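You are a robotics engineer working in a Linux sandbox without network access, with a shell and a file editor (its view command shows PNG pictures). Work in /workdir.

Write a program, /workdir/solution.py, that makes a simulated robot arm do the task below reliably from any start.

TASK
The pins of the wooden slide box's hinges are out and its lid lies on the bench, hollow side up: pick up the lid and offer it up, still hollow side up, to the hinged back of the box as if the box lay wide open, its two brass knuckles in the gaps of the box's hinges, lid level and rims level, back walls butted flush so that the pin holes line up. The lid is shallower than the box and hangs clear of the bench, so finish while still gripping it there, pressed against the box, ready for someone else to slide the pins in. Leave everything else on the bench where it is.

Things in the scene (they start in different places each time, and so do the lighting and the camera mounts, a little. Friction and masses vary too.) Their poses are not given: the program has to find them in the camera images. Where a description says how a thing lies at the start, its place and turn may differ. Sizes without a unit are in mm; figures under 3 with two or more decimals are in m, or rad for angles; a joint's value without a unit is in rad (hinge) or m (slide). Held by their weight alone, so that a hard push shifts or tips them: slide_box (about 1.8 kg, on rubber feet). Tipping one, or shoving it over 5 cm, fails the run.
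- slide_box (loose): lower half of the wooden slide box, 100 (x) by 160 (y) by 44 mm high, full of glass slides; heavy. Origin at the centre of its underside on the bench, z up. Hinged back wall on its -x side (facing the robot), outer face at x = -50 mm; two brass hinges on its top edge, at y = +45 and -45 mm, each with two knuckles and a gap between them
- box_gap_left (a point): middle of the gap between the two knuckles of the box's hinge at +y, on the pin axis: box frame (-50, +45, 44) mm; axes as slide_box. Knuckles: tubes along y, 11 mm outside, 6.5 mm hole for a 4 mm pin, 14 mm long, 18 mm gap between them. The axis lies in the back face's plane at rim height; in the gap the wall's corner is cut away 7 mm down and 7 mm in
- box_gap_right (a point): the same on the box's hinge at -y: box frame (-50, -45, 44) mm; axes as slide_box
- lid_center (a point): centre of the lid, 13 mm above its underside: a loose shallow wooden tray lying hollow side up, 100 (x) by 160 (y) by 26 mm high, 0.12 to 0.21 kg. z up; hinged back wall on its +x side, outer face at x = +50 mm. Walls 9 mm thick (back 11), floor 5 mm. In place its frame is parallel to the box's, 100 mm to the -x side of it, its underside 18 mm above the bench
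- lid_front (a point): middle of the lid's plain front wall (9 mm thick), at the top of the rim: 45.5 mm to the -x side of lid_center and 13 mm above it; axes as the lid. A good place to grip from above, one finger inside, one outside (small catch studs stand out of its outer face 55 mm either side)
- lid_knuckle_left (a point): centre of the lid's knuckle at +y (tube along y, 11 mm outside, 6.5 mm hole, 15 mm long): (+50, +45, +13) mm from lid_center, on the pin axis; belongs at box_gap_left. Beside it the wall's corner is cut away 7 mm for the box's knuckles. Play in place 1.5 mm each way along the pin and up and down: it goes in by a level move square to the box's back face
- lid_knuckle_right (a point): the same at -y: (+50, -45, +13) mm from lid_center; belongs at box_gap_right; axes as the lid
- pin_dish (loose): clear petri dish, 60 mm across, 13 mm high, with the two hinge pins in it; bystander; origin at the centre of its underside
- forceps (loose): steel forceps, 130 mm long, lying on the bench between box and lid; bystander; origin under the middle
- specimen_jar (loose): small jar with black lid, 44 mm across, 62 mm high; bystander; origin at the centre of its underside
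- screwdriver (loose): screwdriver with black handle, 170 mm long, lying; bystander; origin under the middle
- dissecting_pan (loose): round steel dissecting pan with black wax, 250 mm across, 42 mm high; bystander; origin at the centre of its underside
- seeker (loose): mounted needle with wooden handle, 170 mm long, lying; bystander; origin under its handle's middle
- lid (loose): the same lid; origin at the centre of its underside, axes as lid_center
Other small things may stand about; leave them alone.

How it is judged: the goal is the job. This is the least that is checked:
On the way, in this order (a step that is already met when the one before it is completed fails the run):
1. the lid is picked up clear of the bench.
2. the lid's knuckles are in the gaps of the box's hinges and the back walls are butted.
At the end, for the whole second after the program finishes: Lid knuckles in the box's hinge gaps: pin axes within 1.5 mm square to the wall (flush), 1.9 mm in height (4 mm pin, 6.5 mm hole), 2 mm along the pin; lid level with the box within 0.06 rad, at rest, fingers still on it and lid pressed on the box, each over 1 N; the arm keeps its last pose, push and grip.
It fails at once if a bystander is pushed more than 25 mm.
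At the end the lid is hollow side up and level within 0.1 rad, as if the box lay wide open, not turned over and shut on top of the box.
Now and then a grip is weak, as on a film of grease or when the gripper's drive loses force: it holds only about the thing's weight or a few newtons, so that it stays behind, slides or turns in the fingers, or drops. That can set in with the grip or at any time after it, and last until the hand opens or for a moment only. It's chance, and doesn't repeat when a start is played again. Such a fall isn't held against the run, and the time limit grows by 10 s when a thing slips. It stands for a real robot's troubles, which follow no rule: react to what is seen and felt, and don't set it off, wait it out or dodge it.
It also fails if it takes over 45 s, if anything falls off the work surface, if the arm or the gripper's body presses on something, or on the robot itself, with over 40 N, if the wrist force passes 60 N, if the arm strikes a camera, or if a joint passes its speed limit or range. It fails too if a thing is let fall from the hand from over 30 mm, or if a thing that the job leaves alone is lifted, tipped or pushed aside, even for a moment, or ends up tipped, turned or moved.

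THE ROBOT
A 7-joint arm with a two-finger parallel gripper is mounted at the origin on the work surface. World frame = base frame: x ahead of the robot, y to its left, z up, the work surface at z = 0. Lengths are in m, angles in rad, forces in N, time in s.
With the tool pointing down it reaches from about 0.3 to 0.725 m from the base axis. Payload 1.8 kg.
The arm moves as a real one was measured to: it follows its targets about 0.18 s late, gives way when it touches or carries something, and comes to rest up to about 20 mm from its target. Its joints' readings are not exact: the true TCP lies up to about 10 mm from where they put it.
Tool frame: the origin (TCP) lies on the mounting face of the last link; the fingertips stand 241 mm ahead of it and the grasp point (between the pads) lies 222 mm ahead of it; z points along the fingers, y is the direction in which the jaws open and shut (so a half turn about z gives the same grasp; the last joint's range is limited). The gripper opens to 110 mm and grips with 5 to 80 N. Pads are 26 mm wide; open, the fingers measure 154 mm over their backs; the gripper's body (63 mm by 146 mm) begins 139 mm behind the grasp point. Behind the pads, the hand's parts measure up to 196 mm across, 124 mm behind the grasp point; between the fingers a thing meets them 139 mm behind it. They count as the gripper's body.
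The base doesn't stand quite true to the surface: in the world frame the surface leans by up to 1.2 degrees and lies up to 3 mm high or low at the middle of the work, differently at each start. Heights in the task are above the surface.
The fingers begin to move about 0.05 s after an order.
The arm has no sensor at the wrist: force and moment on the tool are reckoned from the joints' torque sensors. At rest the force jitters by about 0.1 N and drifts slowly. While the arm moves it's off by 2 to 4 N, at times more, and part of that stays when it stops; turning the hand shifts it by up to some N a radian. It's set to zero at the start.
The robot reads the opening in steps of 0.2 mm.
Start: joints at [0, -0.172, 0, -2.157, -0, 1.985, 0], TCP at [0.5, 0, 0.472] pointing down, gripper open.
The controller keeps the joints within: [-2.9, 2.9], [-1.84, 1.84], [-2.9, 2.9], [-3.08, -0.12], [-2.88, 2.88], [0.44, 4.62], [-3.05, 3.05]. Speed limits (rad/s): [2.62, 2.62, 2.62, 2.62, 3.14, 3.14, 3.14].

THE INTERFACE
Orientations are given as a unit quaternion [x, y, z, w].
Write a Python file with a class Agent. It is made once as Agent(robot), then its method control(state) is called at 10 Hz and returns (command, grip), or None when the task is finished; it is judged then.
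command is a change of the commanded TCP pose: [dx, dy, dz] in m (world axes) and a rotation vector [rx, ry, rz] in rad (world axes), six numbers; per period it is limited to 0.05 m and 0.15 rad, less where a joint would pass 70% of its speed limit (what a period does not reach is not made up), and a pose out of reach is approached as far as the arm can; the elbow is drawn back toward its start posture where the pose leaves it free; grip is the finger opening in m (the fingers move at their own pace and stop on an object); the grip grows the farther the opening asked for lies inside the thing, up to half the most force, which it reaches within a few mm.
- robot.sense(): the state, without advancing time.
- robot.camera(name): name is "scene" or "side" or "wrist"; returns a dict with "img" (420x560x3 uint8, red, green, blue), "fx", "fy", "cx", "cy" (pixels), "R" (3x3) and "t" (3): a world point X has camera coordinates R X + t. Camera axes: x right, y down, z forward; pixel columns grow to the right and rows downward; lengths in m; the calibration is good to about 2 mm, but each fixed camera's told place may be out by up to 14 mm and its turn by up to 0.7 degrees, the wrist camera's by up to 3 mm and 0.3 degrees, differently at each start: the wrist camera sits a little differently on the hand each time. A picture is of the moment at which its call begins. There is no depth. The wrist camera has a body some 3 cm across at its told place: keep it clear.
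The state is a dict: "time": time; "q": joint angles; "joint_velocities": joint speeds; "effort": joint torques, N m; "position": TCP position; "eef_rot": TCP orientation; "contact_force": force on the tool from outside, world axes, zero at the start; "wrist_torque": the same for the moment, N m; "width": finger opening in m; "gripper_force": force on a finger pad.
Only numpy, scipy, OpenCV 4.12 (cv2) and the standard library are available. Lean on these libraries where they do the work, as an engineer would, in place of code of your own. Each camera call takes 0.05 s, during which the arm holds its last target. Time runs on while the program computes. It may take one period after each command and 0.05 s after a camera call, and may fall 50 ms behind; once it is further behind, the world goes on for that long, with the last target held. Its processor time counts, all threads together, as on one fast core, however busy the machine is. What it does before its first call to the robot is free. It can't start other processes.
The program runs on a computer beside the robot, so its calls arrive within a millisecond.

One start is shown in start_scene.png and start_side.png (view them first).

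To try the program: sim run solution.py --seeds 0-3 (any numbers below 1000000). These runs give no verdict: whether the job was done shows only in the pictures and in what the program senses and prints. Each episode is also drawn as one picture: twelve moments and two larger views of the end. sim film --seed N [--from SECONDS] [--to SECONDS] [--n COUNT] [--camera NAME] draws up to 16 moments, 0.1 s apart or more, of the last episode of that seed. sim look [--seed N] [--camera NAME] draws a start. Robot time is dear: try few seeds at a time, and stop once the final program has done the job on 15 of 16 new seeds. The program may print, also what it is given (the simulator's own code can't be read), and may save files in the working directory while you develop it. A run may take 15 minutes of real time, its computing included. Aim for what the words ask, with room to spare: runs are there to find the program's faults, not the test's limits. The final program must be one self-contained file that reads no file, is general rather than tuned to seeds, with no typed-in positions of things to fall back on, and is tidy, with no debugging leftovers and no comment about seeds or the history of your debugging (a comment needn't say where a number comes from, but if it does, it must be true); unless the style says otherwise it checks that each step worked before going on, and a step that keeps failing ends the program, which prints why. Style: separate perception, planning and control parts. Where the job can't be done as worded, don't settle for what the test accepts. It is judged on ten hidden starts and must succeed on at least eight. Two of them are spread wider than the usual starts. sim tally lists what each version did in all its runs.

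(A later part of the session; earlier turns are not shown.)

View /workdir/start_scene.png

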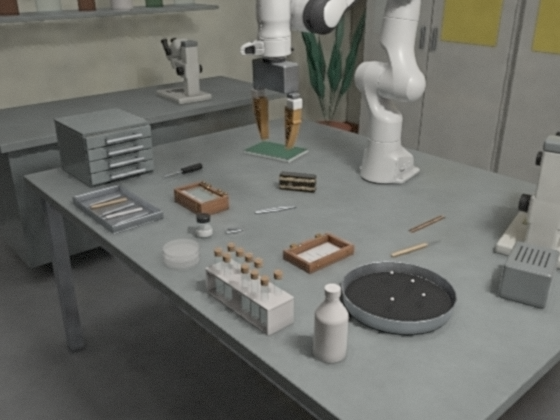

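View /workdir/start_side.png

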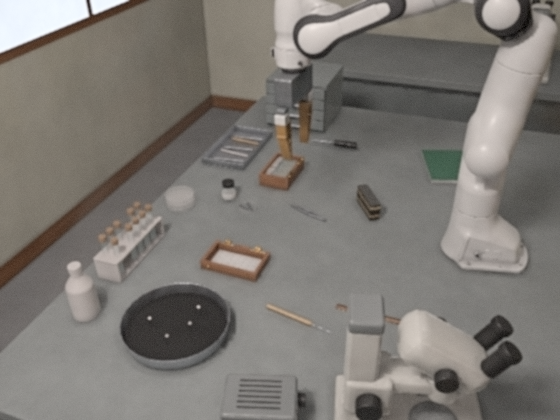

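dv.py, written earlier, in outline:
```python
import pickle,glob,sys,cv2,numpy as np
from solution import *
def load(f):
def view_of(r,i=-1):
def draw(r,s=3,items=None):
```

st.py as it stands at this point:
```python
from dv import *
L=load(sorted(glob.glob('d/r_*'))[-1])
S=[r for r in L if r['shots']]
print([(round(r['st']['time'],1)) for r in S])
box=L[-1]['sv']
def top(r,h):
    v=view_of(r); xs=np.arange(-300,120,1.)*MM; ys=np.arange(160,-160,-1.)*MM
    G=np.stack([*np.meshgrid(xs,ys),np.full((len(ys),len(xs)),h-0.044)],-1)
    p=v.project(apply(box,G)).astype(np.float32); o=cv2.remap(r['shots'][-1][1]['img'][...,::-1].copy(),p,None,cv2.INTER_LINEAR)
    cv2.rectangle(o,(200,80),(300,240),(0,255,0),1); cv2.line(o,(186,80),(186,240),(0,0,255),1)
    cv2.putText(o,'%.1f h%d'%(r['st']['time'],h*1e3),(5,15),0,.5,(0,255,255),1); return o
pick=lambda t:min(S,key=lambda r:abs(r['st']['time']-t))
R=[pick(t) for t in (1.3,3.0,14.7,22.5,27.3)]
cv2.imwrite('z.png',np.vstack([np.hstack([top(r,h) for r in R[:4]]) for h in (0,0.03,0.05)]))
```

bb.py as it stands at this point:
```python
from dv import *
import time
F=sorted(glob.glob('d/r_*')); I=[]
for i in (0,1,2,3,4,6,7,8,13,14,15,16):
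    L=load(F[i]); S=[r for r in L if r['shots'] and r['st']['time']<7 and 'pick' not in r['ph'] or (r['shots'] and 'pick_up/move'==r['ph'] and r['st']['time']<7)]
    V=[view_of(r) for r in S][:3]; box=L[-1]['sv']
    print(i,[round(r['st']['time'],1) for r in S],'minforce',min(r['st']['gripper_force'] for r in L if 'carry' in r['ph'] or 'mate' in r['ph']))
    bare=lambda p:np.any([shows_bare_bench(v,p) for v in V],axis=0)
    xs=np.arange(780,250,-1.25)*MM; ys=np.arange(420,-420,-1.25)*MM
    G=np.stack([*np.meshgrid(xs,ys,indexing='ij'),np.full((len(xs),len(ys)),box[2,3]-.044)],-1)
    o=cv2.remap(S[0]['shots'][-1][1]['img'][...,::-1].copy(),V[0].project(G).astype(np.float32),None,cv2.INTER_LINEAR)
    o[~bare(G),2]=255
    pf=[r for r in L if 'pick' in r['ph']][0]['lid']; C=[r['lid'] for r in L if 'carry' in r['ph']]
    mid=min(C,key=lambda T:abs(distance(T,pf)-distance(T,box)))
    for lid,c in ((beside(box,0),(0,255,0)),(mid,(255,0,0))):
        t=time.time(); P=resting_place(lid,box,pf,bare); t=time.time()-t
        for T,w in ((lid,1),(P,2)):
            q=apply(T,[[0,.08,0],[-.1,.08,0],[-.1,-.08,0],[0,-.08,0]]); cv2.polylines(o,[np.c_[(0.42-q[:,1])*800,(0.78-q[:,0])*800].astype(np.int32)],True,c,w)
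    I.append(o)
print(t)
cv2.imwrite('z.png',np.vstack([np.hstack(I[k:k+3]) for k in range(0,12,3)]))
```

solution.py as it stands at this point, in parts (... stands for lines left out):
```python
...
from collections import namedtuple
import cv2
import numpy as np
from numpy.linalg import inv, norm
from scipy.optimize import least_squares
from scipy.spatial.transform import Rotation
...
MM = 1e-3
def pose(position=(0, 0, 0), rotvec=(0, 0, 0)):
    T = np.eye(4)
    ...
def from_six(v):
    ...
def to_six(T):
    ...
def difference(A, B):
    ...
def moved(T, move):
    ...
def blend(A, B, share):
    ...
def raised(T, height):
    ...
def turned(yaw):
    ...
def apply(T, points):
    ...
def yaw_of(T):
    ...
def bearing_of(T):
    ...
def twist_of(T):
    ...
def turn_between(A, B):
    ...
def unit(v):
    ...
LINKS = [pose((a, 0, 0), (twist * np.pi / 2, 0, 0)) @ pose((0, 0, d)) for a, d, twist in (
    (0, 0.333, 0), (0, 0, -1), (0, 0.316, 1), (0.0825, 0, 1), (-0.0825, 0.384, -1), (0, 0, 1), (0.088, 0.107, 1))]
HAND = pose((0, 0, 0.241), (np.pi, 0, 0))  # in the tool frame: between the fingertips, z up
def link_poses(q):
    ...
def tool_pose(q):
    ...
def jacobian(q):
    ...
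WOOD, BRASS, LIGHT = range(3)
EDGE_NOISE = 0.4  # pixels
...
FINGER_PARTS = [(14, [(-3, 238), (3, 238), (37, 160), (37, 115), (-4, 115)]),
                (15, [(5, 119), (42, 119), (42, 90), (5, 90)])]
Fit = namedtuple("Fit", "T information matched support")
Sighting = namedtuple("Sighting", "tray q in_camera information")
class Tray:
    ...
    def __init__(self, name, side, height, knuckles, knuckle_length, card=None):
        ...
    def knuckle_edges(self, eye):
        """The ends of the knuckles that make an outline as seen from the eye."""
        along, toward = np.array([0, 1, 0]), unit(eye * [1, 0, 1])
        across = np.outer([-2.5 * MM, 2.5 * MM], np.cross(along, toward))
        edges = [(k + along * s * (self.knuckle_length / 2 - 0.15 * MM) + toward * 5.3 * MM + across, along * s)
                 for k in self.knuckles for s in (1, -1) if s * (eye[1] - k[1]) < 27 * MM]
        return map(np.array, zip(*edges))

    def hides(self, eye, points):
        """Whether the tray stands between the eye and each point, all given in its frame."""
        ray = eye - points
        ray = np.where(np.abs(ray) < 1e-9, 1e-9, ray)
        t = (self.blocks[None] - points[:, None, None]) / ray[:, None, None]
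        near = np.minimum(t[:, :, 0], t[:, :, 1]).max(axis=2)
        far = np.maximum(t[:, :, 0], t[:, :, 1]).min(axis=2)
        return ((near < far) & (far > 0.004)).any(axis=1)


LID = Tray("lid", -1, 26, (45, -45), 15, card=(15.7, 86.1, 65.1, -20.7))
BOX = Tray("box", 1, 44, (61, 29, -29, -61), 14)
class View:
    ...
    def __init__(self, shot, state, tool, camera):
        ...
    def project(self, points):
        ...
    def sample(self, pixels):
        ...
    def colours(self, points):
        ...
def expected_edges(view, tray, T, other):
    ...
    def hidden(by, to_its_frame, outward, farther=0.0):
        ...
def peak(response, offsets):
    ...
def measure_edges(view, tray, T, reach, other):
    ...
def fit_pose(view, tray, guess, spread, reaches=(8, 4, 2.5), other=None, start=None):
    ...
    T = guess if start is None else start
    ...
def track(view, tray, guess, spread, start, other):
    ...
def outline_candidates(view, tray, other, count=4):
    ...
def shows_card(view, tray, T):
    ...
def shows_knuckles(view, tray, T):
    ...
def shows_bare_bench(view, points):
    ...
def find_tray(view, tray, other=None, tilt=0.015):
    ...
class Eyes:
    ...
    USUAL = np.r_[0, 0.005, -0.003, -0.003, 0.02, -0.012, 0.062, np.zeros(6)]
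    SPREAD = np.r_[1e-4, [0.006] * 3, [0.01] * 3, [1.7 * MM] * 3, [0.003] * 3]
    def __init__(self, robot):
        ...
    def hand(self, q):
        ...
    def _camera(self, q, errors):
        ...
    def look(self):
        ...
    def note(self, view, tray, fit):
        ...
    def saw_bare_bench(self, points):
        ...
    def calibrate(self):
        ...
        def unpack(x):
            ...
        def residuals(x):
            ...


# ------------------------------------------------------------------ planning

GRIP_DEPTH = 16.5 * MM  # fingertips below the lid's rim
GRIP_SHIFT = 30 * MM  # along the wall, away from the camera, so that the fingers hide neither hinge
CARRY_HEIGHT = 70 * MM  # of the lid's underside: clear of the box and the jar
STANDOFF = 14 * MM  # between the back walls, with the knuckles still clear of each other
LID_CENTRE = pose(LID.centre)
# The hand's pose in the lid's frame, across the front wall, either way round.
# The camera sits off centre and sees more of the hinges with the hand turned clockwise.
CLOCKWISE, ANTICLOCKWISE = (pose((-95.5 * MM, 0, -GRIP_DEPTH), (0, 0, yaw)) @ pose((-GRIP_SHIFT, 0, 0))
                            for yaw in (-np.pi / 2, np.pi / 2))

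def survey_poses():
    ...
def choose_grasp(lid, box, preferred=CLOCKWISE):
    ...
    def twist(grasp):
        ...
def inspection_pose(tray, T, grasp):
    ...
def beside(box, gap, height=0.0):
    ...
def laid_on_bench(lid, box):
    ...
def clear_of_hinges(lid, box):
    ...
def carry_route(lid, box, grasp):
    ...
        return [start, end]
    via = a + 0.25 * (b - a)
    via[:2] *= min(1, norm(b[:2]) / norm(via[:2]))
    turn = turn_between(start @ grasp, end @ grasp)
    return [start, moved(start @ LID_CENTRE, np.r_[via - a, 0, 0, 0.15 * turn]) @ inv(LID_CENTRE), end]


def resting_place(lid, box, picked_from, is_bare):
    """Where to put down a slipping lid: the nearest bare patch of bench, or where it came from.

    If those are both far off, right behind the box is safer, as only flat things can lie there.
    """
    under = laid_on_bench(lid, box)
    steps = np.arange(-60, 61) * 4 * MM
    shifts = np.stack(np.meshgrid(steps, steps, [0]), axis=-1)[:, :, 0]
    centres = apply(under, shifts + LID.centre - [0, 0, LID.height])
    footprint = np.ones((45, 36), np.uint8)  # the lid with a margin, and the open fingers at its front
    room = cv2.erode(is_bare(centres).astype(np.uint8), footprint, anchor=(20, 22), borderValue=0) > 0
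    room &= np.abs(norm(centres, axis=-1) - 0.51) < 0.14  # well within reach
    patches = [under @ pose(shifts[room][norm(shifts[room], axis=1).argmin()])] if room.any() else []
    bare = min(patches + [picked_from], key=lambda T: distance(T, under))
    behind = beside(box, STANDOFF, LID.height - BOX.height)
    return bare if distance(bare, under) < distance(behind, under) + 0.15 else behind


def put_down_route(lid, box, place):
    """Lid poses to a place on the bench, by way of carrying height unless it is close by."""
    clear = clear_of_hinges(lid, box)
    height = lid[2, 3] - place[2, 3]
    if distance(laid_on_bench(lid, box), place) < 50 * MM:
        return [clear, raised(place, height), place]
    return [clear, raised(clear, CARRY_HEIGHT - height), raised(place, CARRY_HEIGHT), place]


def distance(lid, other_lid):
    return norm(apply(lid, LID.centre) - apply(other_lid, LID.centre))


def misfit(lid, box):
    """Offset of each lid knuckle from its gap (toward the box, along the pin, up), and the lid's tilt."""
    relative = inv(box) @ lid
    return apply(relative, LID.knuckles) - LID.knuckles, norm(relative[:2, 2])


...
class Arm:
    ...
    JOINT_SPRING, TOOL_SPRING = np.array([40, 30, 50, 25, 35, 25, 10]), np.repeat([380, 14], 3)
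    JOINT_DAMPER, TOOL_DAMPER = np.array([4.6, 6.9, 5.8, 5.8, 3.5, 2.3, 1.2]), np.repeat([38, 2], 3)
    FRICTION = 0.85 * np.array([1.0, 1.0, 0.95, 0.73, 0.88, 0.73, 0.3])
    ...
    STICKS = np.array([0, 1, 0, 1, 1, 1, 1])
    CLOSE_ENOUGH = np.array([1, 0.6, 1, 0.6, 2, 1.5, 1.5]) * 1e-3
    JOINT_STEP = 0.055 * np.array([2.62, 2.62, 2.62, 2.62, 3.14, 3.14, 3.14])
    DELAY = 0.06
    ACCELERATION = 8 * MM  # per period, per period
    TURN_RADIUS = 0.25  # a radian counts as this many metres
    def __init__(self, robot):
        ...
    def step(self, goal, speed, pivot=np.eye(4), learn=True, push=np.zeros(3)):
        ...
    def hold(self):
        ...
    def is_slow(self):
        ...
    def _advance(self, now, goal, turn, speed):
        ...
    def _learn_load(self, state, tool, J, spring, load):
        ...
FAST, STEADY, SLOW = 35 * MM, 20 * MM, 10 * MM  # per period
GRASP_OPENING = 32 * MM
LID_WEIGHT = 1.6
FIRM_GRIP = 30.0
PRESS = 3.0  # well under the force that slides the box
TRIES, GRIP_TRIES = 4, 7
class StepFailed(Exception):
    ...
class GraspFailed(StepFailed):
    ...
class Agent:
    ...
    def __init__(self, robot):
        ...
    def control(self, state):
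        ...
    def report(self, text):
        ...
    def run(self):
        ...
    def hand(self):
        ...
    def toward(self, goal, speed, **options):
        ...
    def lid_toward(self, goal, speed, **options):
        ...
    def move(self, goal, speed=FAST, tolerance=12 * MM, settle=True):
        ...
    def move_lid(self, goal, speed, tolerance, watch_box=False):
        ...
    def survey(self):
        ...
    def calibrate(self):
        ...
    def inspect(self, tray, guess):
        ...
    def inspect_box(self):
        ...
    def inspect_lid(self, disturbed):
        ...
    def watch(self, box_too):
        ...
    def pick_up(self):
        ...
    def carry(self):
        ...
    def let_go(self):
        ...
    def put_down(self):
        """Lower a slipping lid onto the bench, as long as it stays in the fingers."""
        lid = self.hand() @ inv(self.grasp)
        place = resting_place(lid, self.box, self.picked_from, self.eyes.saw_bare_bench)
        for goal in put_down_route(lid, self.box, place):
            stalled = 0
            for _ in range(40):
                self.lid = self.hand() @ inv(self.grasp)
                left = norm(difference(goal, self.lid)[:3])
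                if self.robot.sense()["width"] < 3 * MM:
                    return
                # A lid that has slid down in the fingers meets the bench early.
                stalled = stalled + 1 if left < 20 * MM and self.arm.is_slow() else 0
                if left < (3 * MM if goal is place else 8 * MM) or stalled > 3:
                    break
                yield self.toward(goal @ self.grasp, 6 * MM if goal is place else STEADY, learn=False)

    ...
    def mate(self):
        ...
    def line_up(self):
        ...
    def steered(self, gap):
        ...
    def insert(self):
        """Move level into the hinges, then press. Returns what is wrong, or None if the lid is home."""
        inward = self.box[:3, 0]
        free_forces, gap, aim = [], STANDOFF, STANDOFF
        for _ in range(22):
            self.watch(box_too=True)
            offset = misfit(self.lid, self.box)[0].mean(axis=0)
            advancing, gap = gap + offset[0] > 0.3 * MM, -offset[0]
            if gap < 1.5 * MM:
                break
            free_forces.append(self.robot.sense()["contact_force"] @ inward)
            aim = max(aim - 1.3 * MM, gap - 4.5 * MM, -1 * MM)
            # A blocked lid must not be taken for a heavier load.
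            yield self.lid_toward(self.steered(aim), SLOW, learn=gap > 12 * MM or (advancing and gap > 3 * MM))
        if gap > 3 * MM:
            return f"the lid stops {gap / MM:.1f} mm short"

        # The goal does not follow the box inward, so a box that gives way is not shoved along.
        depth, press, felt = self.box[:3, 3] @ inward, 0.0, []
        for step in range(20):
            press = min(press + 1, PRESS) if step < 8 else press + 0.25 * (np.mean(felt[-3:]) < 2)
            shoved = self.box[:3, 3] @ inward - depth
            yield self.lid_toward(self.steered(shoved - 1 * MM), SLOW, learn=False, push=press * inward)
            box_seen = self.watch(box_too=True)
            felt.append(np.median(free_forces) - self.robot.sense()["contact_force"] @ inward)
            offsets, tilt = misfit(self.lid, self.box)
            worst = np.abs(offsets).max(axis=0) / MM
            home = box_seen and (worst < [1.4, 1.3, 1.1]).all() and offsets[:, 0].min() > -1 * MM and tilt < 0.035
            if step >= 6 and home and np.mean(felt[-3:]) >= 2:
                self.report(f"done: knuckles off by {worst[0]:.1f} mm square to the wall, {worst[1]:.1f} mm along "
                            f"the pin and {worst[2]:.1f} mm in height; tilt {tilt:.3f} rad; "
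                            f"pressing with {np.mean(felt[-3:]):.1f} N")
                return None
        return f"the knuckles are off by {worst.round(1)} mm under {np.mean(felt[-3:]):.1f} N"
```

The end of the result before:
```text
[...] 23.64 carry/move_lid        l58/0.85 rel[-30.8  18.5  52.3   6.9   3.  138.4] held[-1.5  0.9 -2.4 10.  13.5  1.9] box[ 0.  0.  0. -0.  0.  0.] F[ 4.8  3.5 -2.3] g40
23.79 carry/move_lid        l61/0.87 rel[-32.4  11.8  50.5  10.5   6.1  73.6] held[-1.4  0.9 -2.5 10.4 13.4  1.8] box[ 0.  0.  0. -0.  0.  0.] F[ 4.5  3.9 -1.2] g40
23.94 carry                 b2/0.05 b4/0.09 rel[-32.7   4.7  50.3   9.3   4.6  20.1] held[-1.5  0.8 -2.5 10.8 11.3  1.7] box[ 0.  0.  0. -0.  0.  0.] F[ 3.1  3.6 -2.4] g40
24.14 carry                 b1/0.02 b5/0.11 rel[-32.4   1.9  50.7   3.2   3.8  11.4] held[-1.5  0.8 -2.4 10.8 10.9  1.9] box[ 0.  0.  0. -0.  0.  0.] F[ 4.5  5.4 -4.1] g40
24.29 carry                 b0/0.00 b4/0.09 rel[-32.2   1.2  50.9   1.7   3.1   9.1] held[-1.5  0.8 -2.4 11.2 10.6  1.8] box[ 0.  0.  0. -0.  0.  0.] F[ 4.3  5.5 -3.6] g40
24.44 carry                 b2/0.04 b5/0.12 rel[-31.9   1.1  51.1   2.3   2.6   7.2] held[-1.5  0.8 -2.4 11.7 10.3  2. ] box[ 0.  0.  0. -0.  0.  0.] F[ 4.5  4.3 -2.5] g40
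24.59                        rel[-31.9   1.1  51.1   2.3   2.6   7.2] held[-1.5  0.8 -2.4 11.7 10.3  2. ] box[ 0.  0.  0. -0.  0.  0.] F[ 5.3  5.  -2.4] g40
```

```bash
cd /workdir && cat > st.py <<'E'
from dv import *
F=sorted(glob.glob('d/r_*')); rows=[]
for f,ts in ((F[-4],(12.2,12.8,13.3,14,16,25)),(F[-1],(12.2,13.3,16.5,17.3,18.2,24))):
    L=load(f); S=[r for r in L if r['shots']]; box=L[-1]['sv']
    def top(r,h):
        v=view_of(r); xs=np.arange(-230,-70,.5)*MM; ys=np.arange(110,-110,-.5)*MM
        G=np.stack([*np.meshgrid(xs,ys),np.full((len(ys),len(xs)),h-0.044)],-1)
        p=v.project(apply(box,G)).astype(np.float32); o=cv2.remap(r['shots'][-1][1]['img'][...,::-1].copy(),p,None,cv2.INTER_LINEAR)
        for k in range(0,440,40): cv2.line(o,(0,k),(320,k),(0,255,0),1); cv2.line(o,(k,0),(k,440),(0,255,0),1)
        cv2.putText(o,'%.1f'%(r['st']['time']),(5,15),0,.5,(0,255,255),1); return o
    rows.append(np.hstack([top(min(S,key=lambda r:abs(r['st']['time']-t)),.042) for t in ts]))
cv2.imwrite('z.png',np.vstack(rows))
E
python3 st.py; python3 dv.py -4 11.5 15.5 | cut -c1-90,140-220
```

View /workdir/z.png

```text
11.57 carry/move_lid        l54/0.90 rel[-32.1  17.8  58.5  26.9 -12.2 -67.2] held[-0.1 -00.] F[-2.3 -0.4 -2.1] g40
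11.72 carry/move_lid        l55/0.92 rel[-29.5   4.6  58.7  16.4  -8.2 -23.9] held[-0.1 -00.] F[-2.1 -0.9 -0.2] g40
11.88 carry/move_lid        l53/0.88 b30/0.94 rel[-30.7   1.8  55.4   5.2   2.   -5.2] hel.6 -0.1  0.6  1.4] F[-0.1 -1.1 -0.8] g40
12.12 carry/move_lid        l51/0.85 b31/0.97 rel[-30.8   1.1  54.8   0.1   2.5   0. ] hel.4 -0.5  0.6  0.1] F[ 0.4 -0.9 -2.4] g40
12.28 carry/move_lid        l53/0.88 b26/0.90 rel[-27.6   3.3  54.    9.   -4.2  -5.5] hel.6  0.2  1.   3.2] F[-1.8 -0.5 -0.6] g40
12.43 carry/move_lid        l56/0.93 b26/0.93 rel[-21.9   4.9  49.8  17.3  -7.5 -10. ] hel.6  0.1  1.   5.7] F[-1.2 -0.9 -0.8] g40
12.57 carry/move_lid        l55/0.92 b27/0.96 rel[-17.5   4.9  44.   15.8  -3.7  -5.5] hel.5  0.6  1.1  4. ] F[-2.4 -0.7 -1.6] g40
12.72 mate/mate/line_up     l54/0.90 b23/0.85 rel[-14.8   2.3  39.4   4.3   0.1   3.6] hel.8  1.   1.2  1. ] F[-1.5  0.4 -1.6] g40
12.93 mate/mate/line_up     l51/0.85 b23/0.88 rel[-14.7   0.1  38.1  -6.1   3.4   1.1] hel.7  1.   1.4  3.8] F[-1.   0.8 -1.2] g40
13.07 mate/mate/line_up     l56/0.93 b22/0.85 rel[-13.3   1.   36.3   2.1  -1.9  -0. ] hel.9  0.1  1.2  3. ] F[-1.9 -0.9 -1.4] g40
13.22 mate/mate/line_up     l52/0.87 b22/0.88 rel[-13.4   2.4  28.4   8.4  -4.5  -0.6] hel.6  0.8  1.1  2.8] F[-1.8 -1.  -0.7] g40
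13.38 mate/mate/line_up     l52/0.96 b33/0.97 rel[-14.2   2.4  17.6   9.5  -1.8  -0.5] hel.3  0.3  0.8  2.1] F[ 0.6 -1.1 -1.3] g40
13.53 mate/mate/line_up     l57/0.95 b27/0.77 rel[-14.1   2.1   7.6   8.4  -2.4  -1.8] hel.2 -2.1 -0.   2.5] F[-2.3 -0.6 -0. ] g41
13.68 mate/mate/line_up     l58/0.97 b29/0.94 rel[-14.4   1.4   1.3   3.9   2.6  -1.9] hel.2 -1.8 -0.1  2.7] F[-0.4 -1.1 -1.1] g40
13.82 mate/mate/line_up     l56/0.93 b25/0.81 rel[-14.8   0.7  -0.   -1.    3.1   1.8] hel.2 -2.5 -0.3  1.5] F[-0.7 -0.   0.1] g40
13.97 mate/mate/line_up     l56/0.93 b23/0.74 rel[-14.6  -0.1   0.6  -5.4   0.6   2.6] hel.3 -1.9 -0.2  1.9] F[ 0.3 -0.7  0.5] g40
14.12 mate/mate/line_up     l58/0.97 b23/0.74 rel[-14.3   0.    0.9  -2.5  -0.1  -0.5] hel.2 -1.8 -0.1  2.4] F[-0.2 -0.3  0.8] g40
14.28 mate/mate/line_up     l56/0.93 b27/0.87 rel[-13.9   0.8   1.3   1.2  -0.2  -1.1] hel.2 -1.6 -0.1  2.3] F[-0.6 -0.5 -0.5] g40
14.43 mate/mate/line_up     l58/0.97 b25/0.81 rel[-13.7   0.8   1.9   1.1  -1.9  -2. ] hel.2 -1.3 -0.   2.9] F[-0.7 -0.9 -0.4] g40
14.57 mate/mate/line_up     l55/0.92 b28/0.88 rel[-13.8   0.1   2.2  -1.3  -2.3  -0.2] hel.3 -1.5  0.1  3.2] F[-1.3 -0.8 -1.8] g40
14.72 mate/mate/line_up     l55/0.92 b28/0.90 rel[-14.   -0.1   2.    2.1  -0.6   1.4] hel.4 -2.5 -0.2  1.6] F[-0.2 -0.4 -1.3] g40
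14.88 mate/mate/line_up     l57/0.95 b26/0.84 rel[-14.3   0.2   1.6   2.3   0.2   0.9] hel.4 -1.8 -0.2  1.8] F[ 0.  -0.9 -0.6] g40
15.03 mate/mate/line_up     l59/0.98 b26/0.84 rel[-14.2  -0.3   1.   -1.1   0.3   3. ] hel.3 -2.7 -0.4  1.1] F[ 0.1 -1.5 -0.9] g40
15.18 mate/mate/line_up     l55/0.92 b27/0.87 rel[-14.3  -0.8   0.4  -3.7   0.7   2. ] hel.3 -2.  -0.2  2.6] F[-1.  -1.3 -2.7] g40
15.32 mate/mate/line_up     l56/0.93 b25/0.81 rel[-14.   -0.5   0.1  -1.9   1.   -3.5] hel.2 -1.7 -0.1  3.1] F[ 0.3 -2.5 -1.9] g40
15.47 mate/mate/line_up     l58/0.97 b28/0.90 rel[-13.9   0.4   0.3  -0.6   0.   -2.7] hel.3 -1.8 -0.1  3.1] F[ 0.6  0.4 -1.4] g40
```

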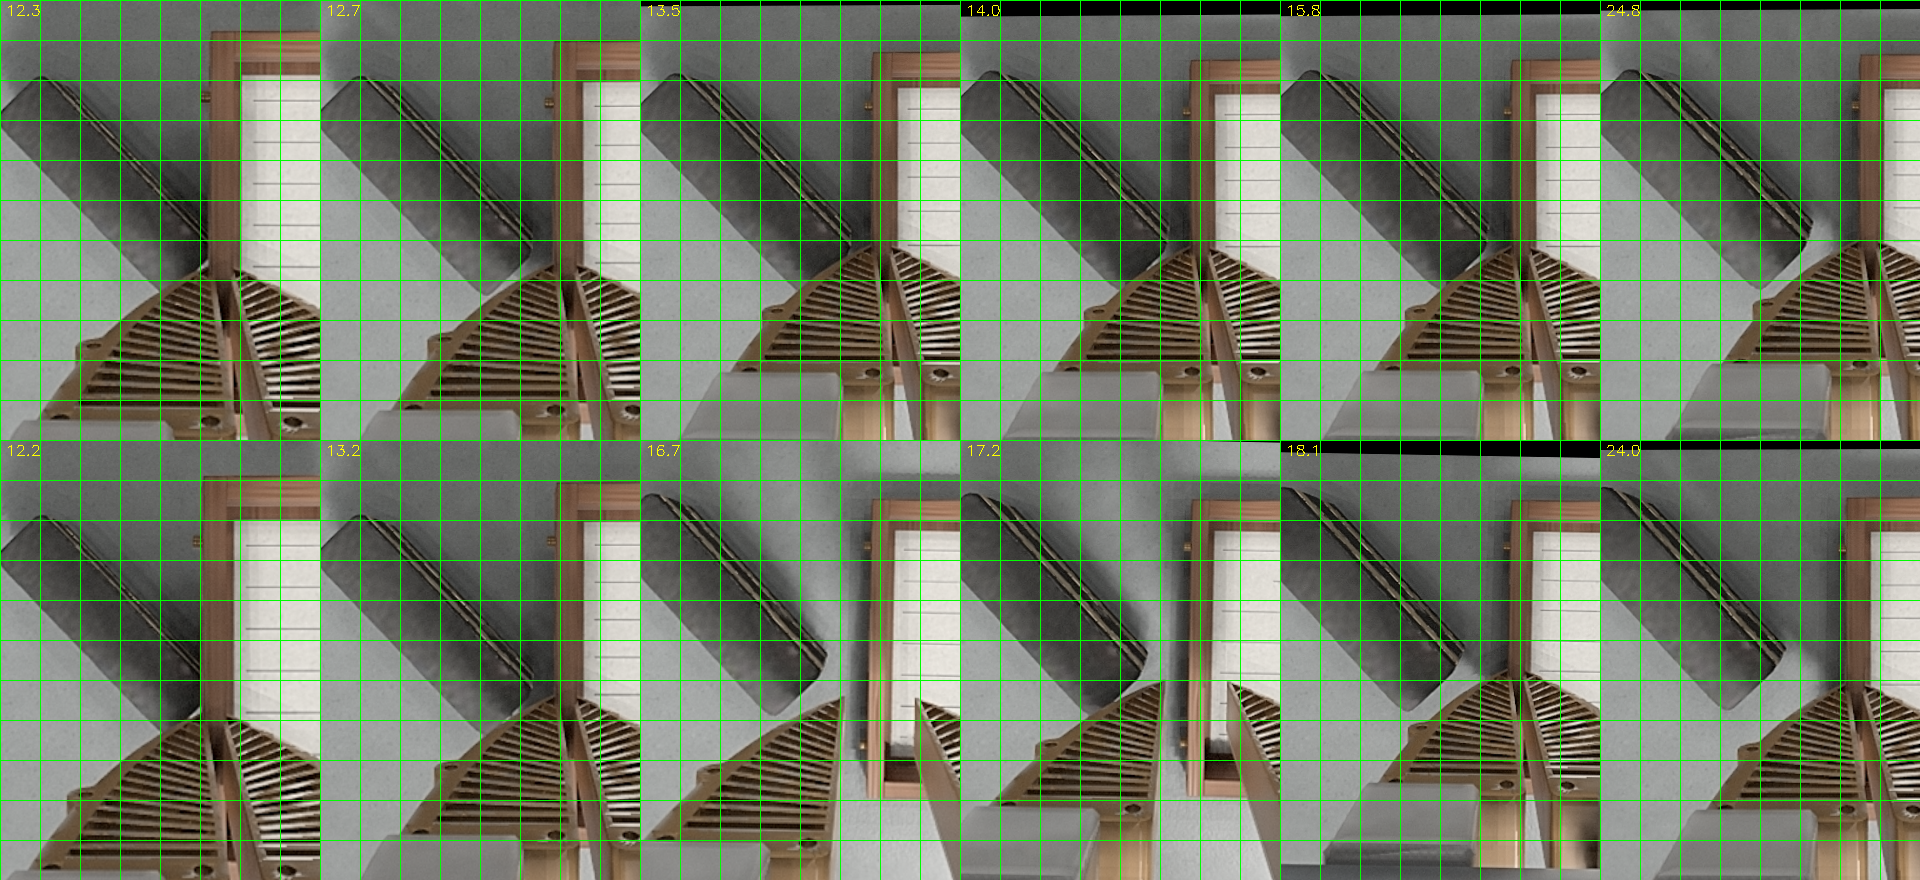

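```bash
cd /workdir && python3 - <<'E'
s=open('solution.py').read()
def rep(a,b):
    global s
    assert s.count(a)==1,(s.count(a),a)
    s=s.replace(a,b)
a=s.index('def resting_place('); b=s.index('def misfit(')
s=s[:a]+'''def resting_place(lid, box, picked_from, is_bare):
    """Where to put down a slipping lid, which may be drooping: unturned, close by and clear of other things."""
    under = laid_on_bench(lid, box)
    if norm(difference(under, picked_from)[:3]) < 20 * MM:
        return picked_from
    cell = 4 * MM
    steps = np.arange(-60, 61) * cell
    shifts = np.stack(np.meshgrid(steps, steps, [0]), axis=-1)[:, :, 0]
    points = apply(under, shifts + LID.centre - [0, 0, LID.height])
    from_box, from_old_place = BOX.outside(apply(inv(box), points)), LID.outside(apply(inv(picked_from), points))
    # Next to either half, the pictures show only its own walls and shadow.
    clutter = ~is_bare(points) & (np.minimum(from_box, from_old_place) > 25 * MM)
    # Cells in the way of the lid, with a margin all round and room for the open fingers at its front.
    in_the_way = cv2.boxFilter(clutter + 1000.0 * (from_box < 2 * MM), -1, (36, 45), anchor=(20, 22), normalize=False)
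    travel = norm(shifts, axis=-1)
    allowed = (travel < 0.15) & (np.abs(norm(points, axis=-1) - 0.5) < 0.16)
    cost = travel + 8 * cell * np.sqrt(in_the_way) + ~allowed
    return under @ pose(shifts.reshape(-1, 3)[cost.argmin()])


'''+s[b:]
rep('''        for goal in put_down_route(lid, self.box, place):
''','''        for goal in (clear_of_hinges(lid, self.box), raised(place, lid[2, 3] - place[2, 3]), place):
''')
rep('''    def hides(self, eye, points):''','''    def outside(self, points):
        """How far each point, given in the tray's frame, lies outside its outline."""
        return (np.abs(points - self.centre)[..., :2] - [50 * MM, 80 * MM]).max(axis=-1)

    def hides(self, eye, points):''')
rep('STANDOFF = 14 * MM','STANDOFF = 12.5 * MM')
rep('learn=gap > 12 * MM or','learn=gap > 11 * MM or')
open('solution.py','w').write(s)
t=open('bb.py').read().replace('from dv import *','from dv import *\ndistance=lambda a,b:norm(apply(a,LID.centre)-apply(b,LID.centre))').replace('(0,1,2,3,4,6,7,8,13,14,15,16)','(0,1,2,3,4,6,7,8,19,14,15,16)')
open('bb.py','w').write(t)
E
python3 bb.py | tail -1
```

View /workdir/z.png

```text
0.06705760955810547
```

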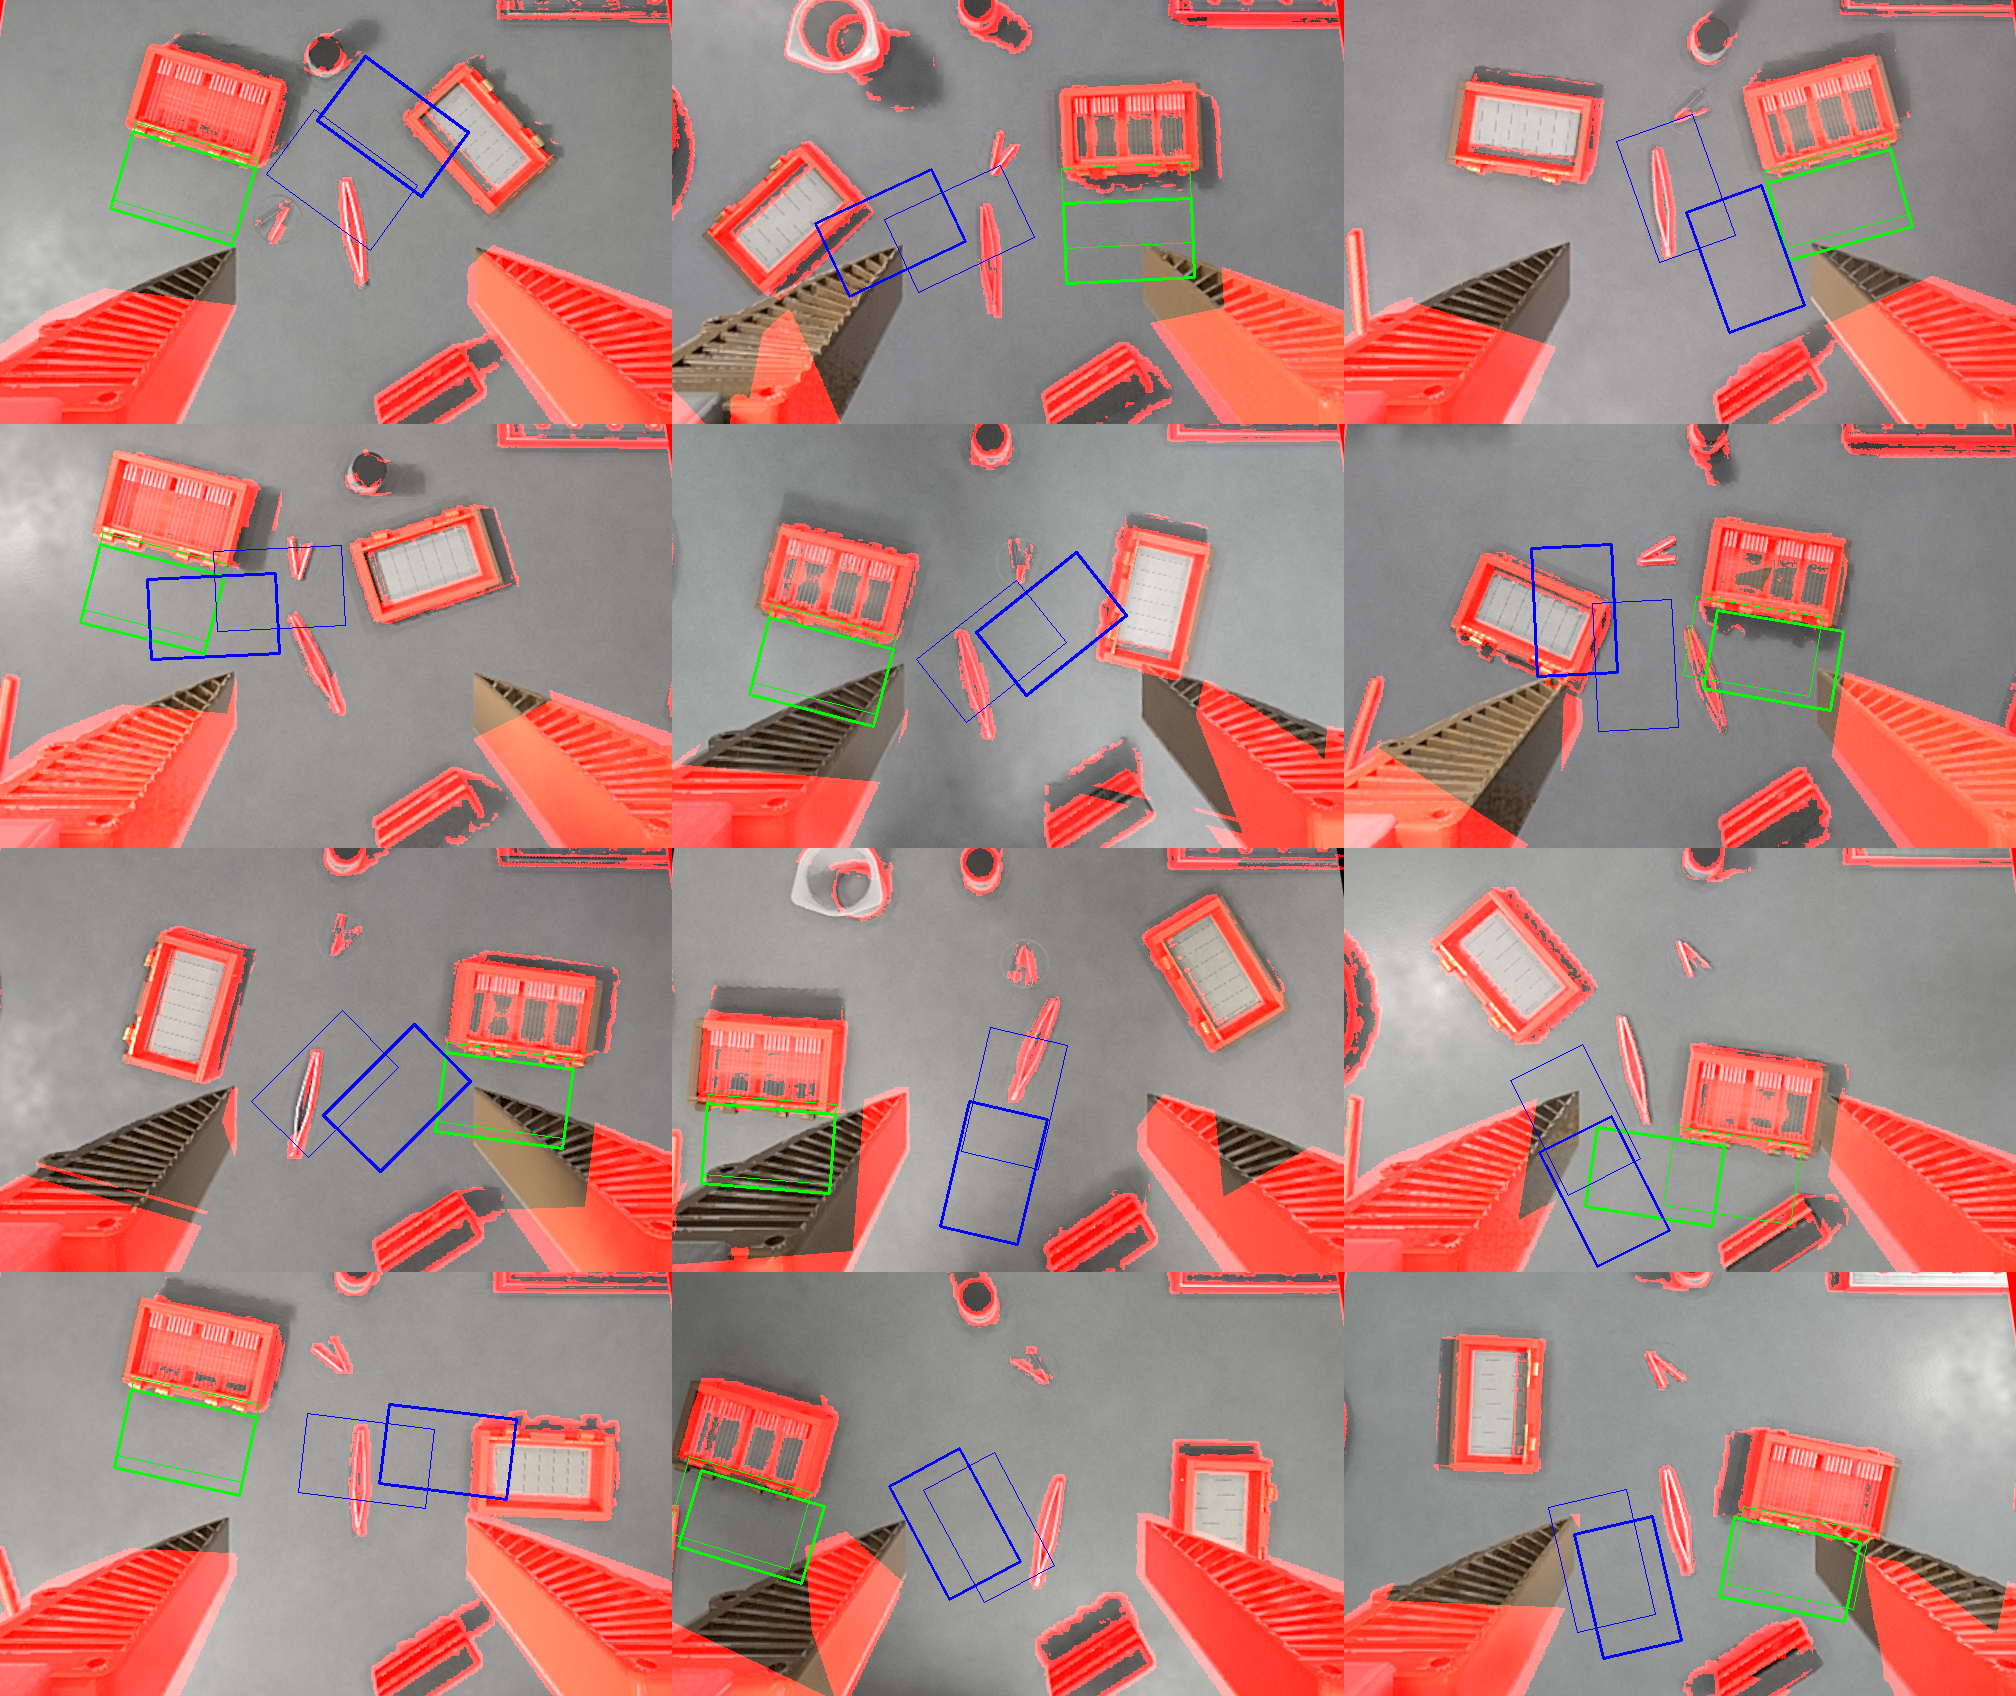

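```bash
cd /workdir && cat > st.py <<'E'
from dv import *
L=load(sorted(glob.glob('d/r_*'))[19])
S=[r for r in L if r['shots']]
box=L[-1]['sv']
def top(r,h):
    v=view_of(r); xs=np.arange(-260,40,.5)*MM; ys=np.arange(130,-170,-.5)*MM
    G=np.stack([*np.meshgrid(xs,ys),np.full((len(ys),len(xs)),h-0.044)],-1)
    p=v.project(apply(box,G)).astype(np.float32); o=cv2.remap(r['shots'][-1][1]['img'][...,::-1].copy(),p,None,cv2.INTER_CUBIC)
    cv2.rectangle(o,(320,100),(520,420),(0,255,0),1); cv2.line(o,(295,100),(295,420),(0,0,255),1)
    cv2.putText(o,'%.1f h%d'%(r['st']['time'],h*1e3),(5,15),0,.5,(0,255,255),1); return o
cv2.imwrite('z.png',np.vstack([np.hstack([top(r,h) for h in (0,0.02,0.045)]) for r in S[:2]]))
E
python3 st.py
```

View /workdir/z.png

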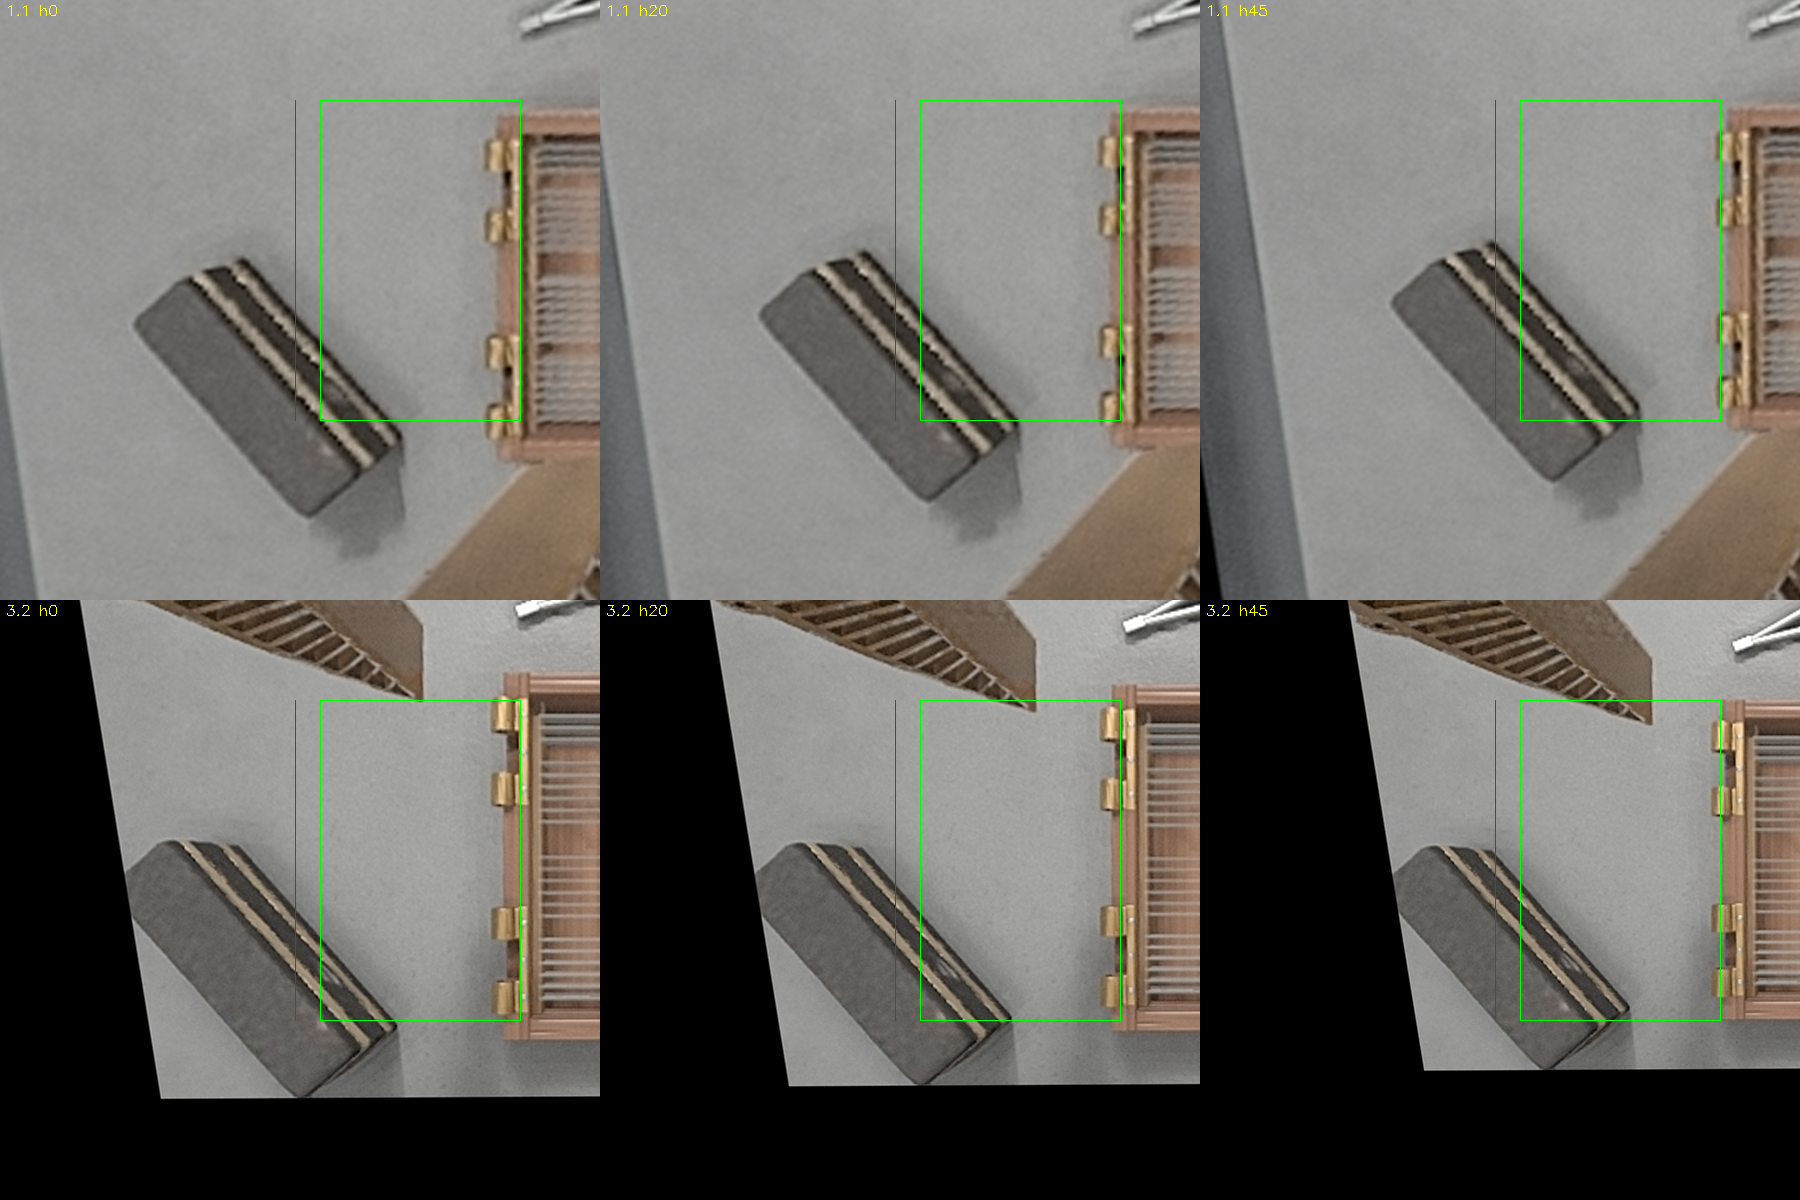

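```bash
cd /workdir && for s in 12 13 $(seq 200 237); do sim look --seed $s --camera wrist >> looks.txt; done; tail -3 looks.txt; python3 - <<'E'
import re,cv2,numpy as np
F=re.findall(r'/workdir/pics/\S+png',open('looks.txt').read()); print(len(F),cv2.imread(F[0]).shape)
I=[]
for f,s in zip(F,[12,13]+list(range(200,238))):
    o=cv2.resize(cv2.imread(f),(336,252),interpolation=cv2.INTER_AREA); cv2.putText(o,str(s),(150,20),0,.6,(0,255,255),2); I.append(o)
cv2.imwrite('z.png',np.vstack([np.hstack(I[k:k+5]) for k in range(0,40,5)]))
E
```

View /workdir/z.png

```text
picture: /workdir/pics/look_114.png
picture: /workdir/pics/look_115.png
picture: /workdir/pics/look_116.png
40 (420, 560, 3)
```

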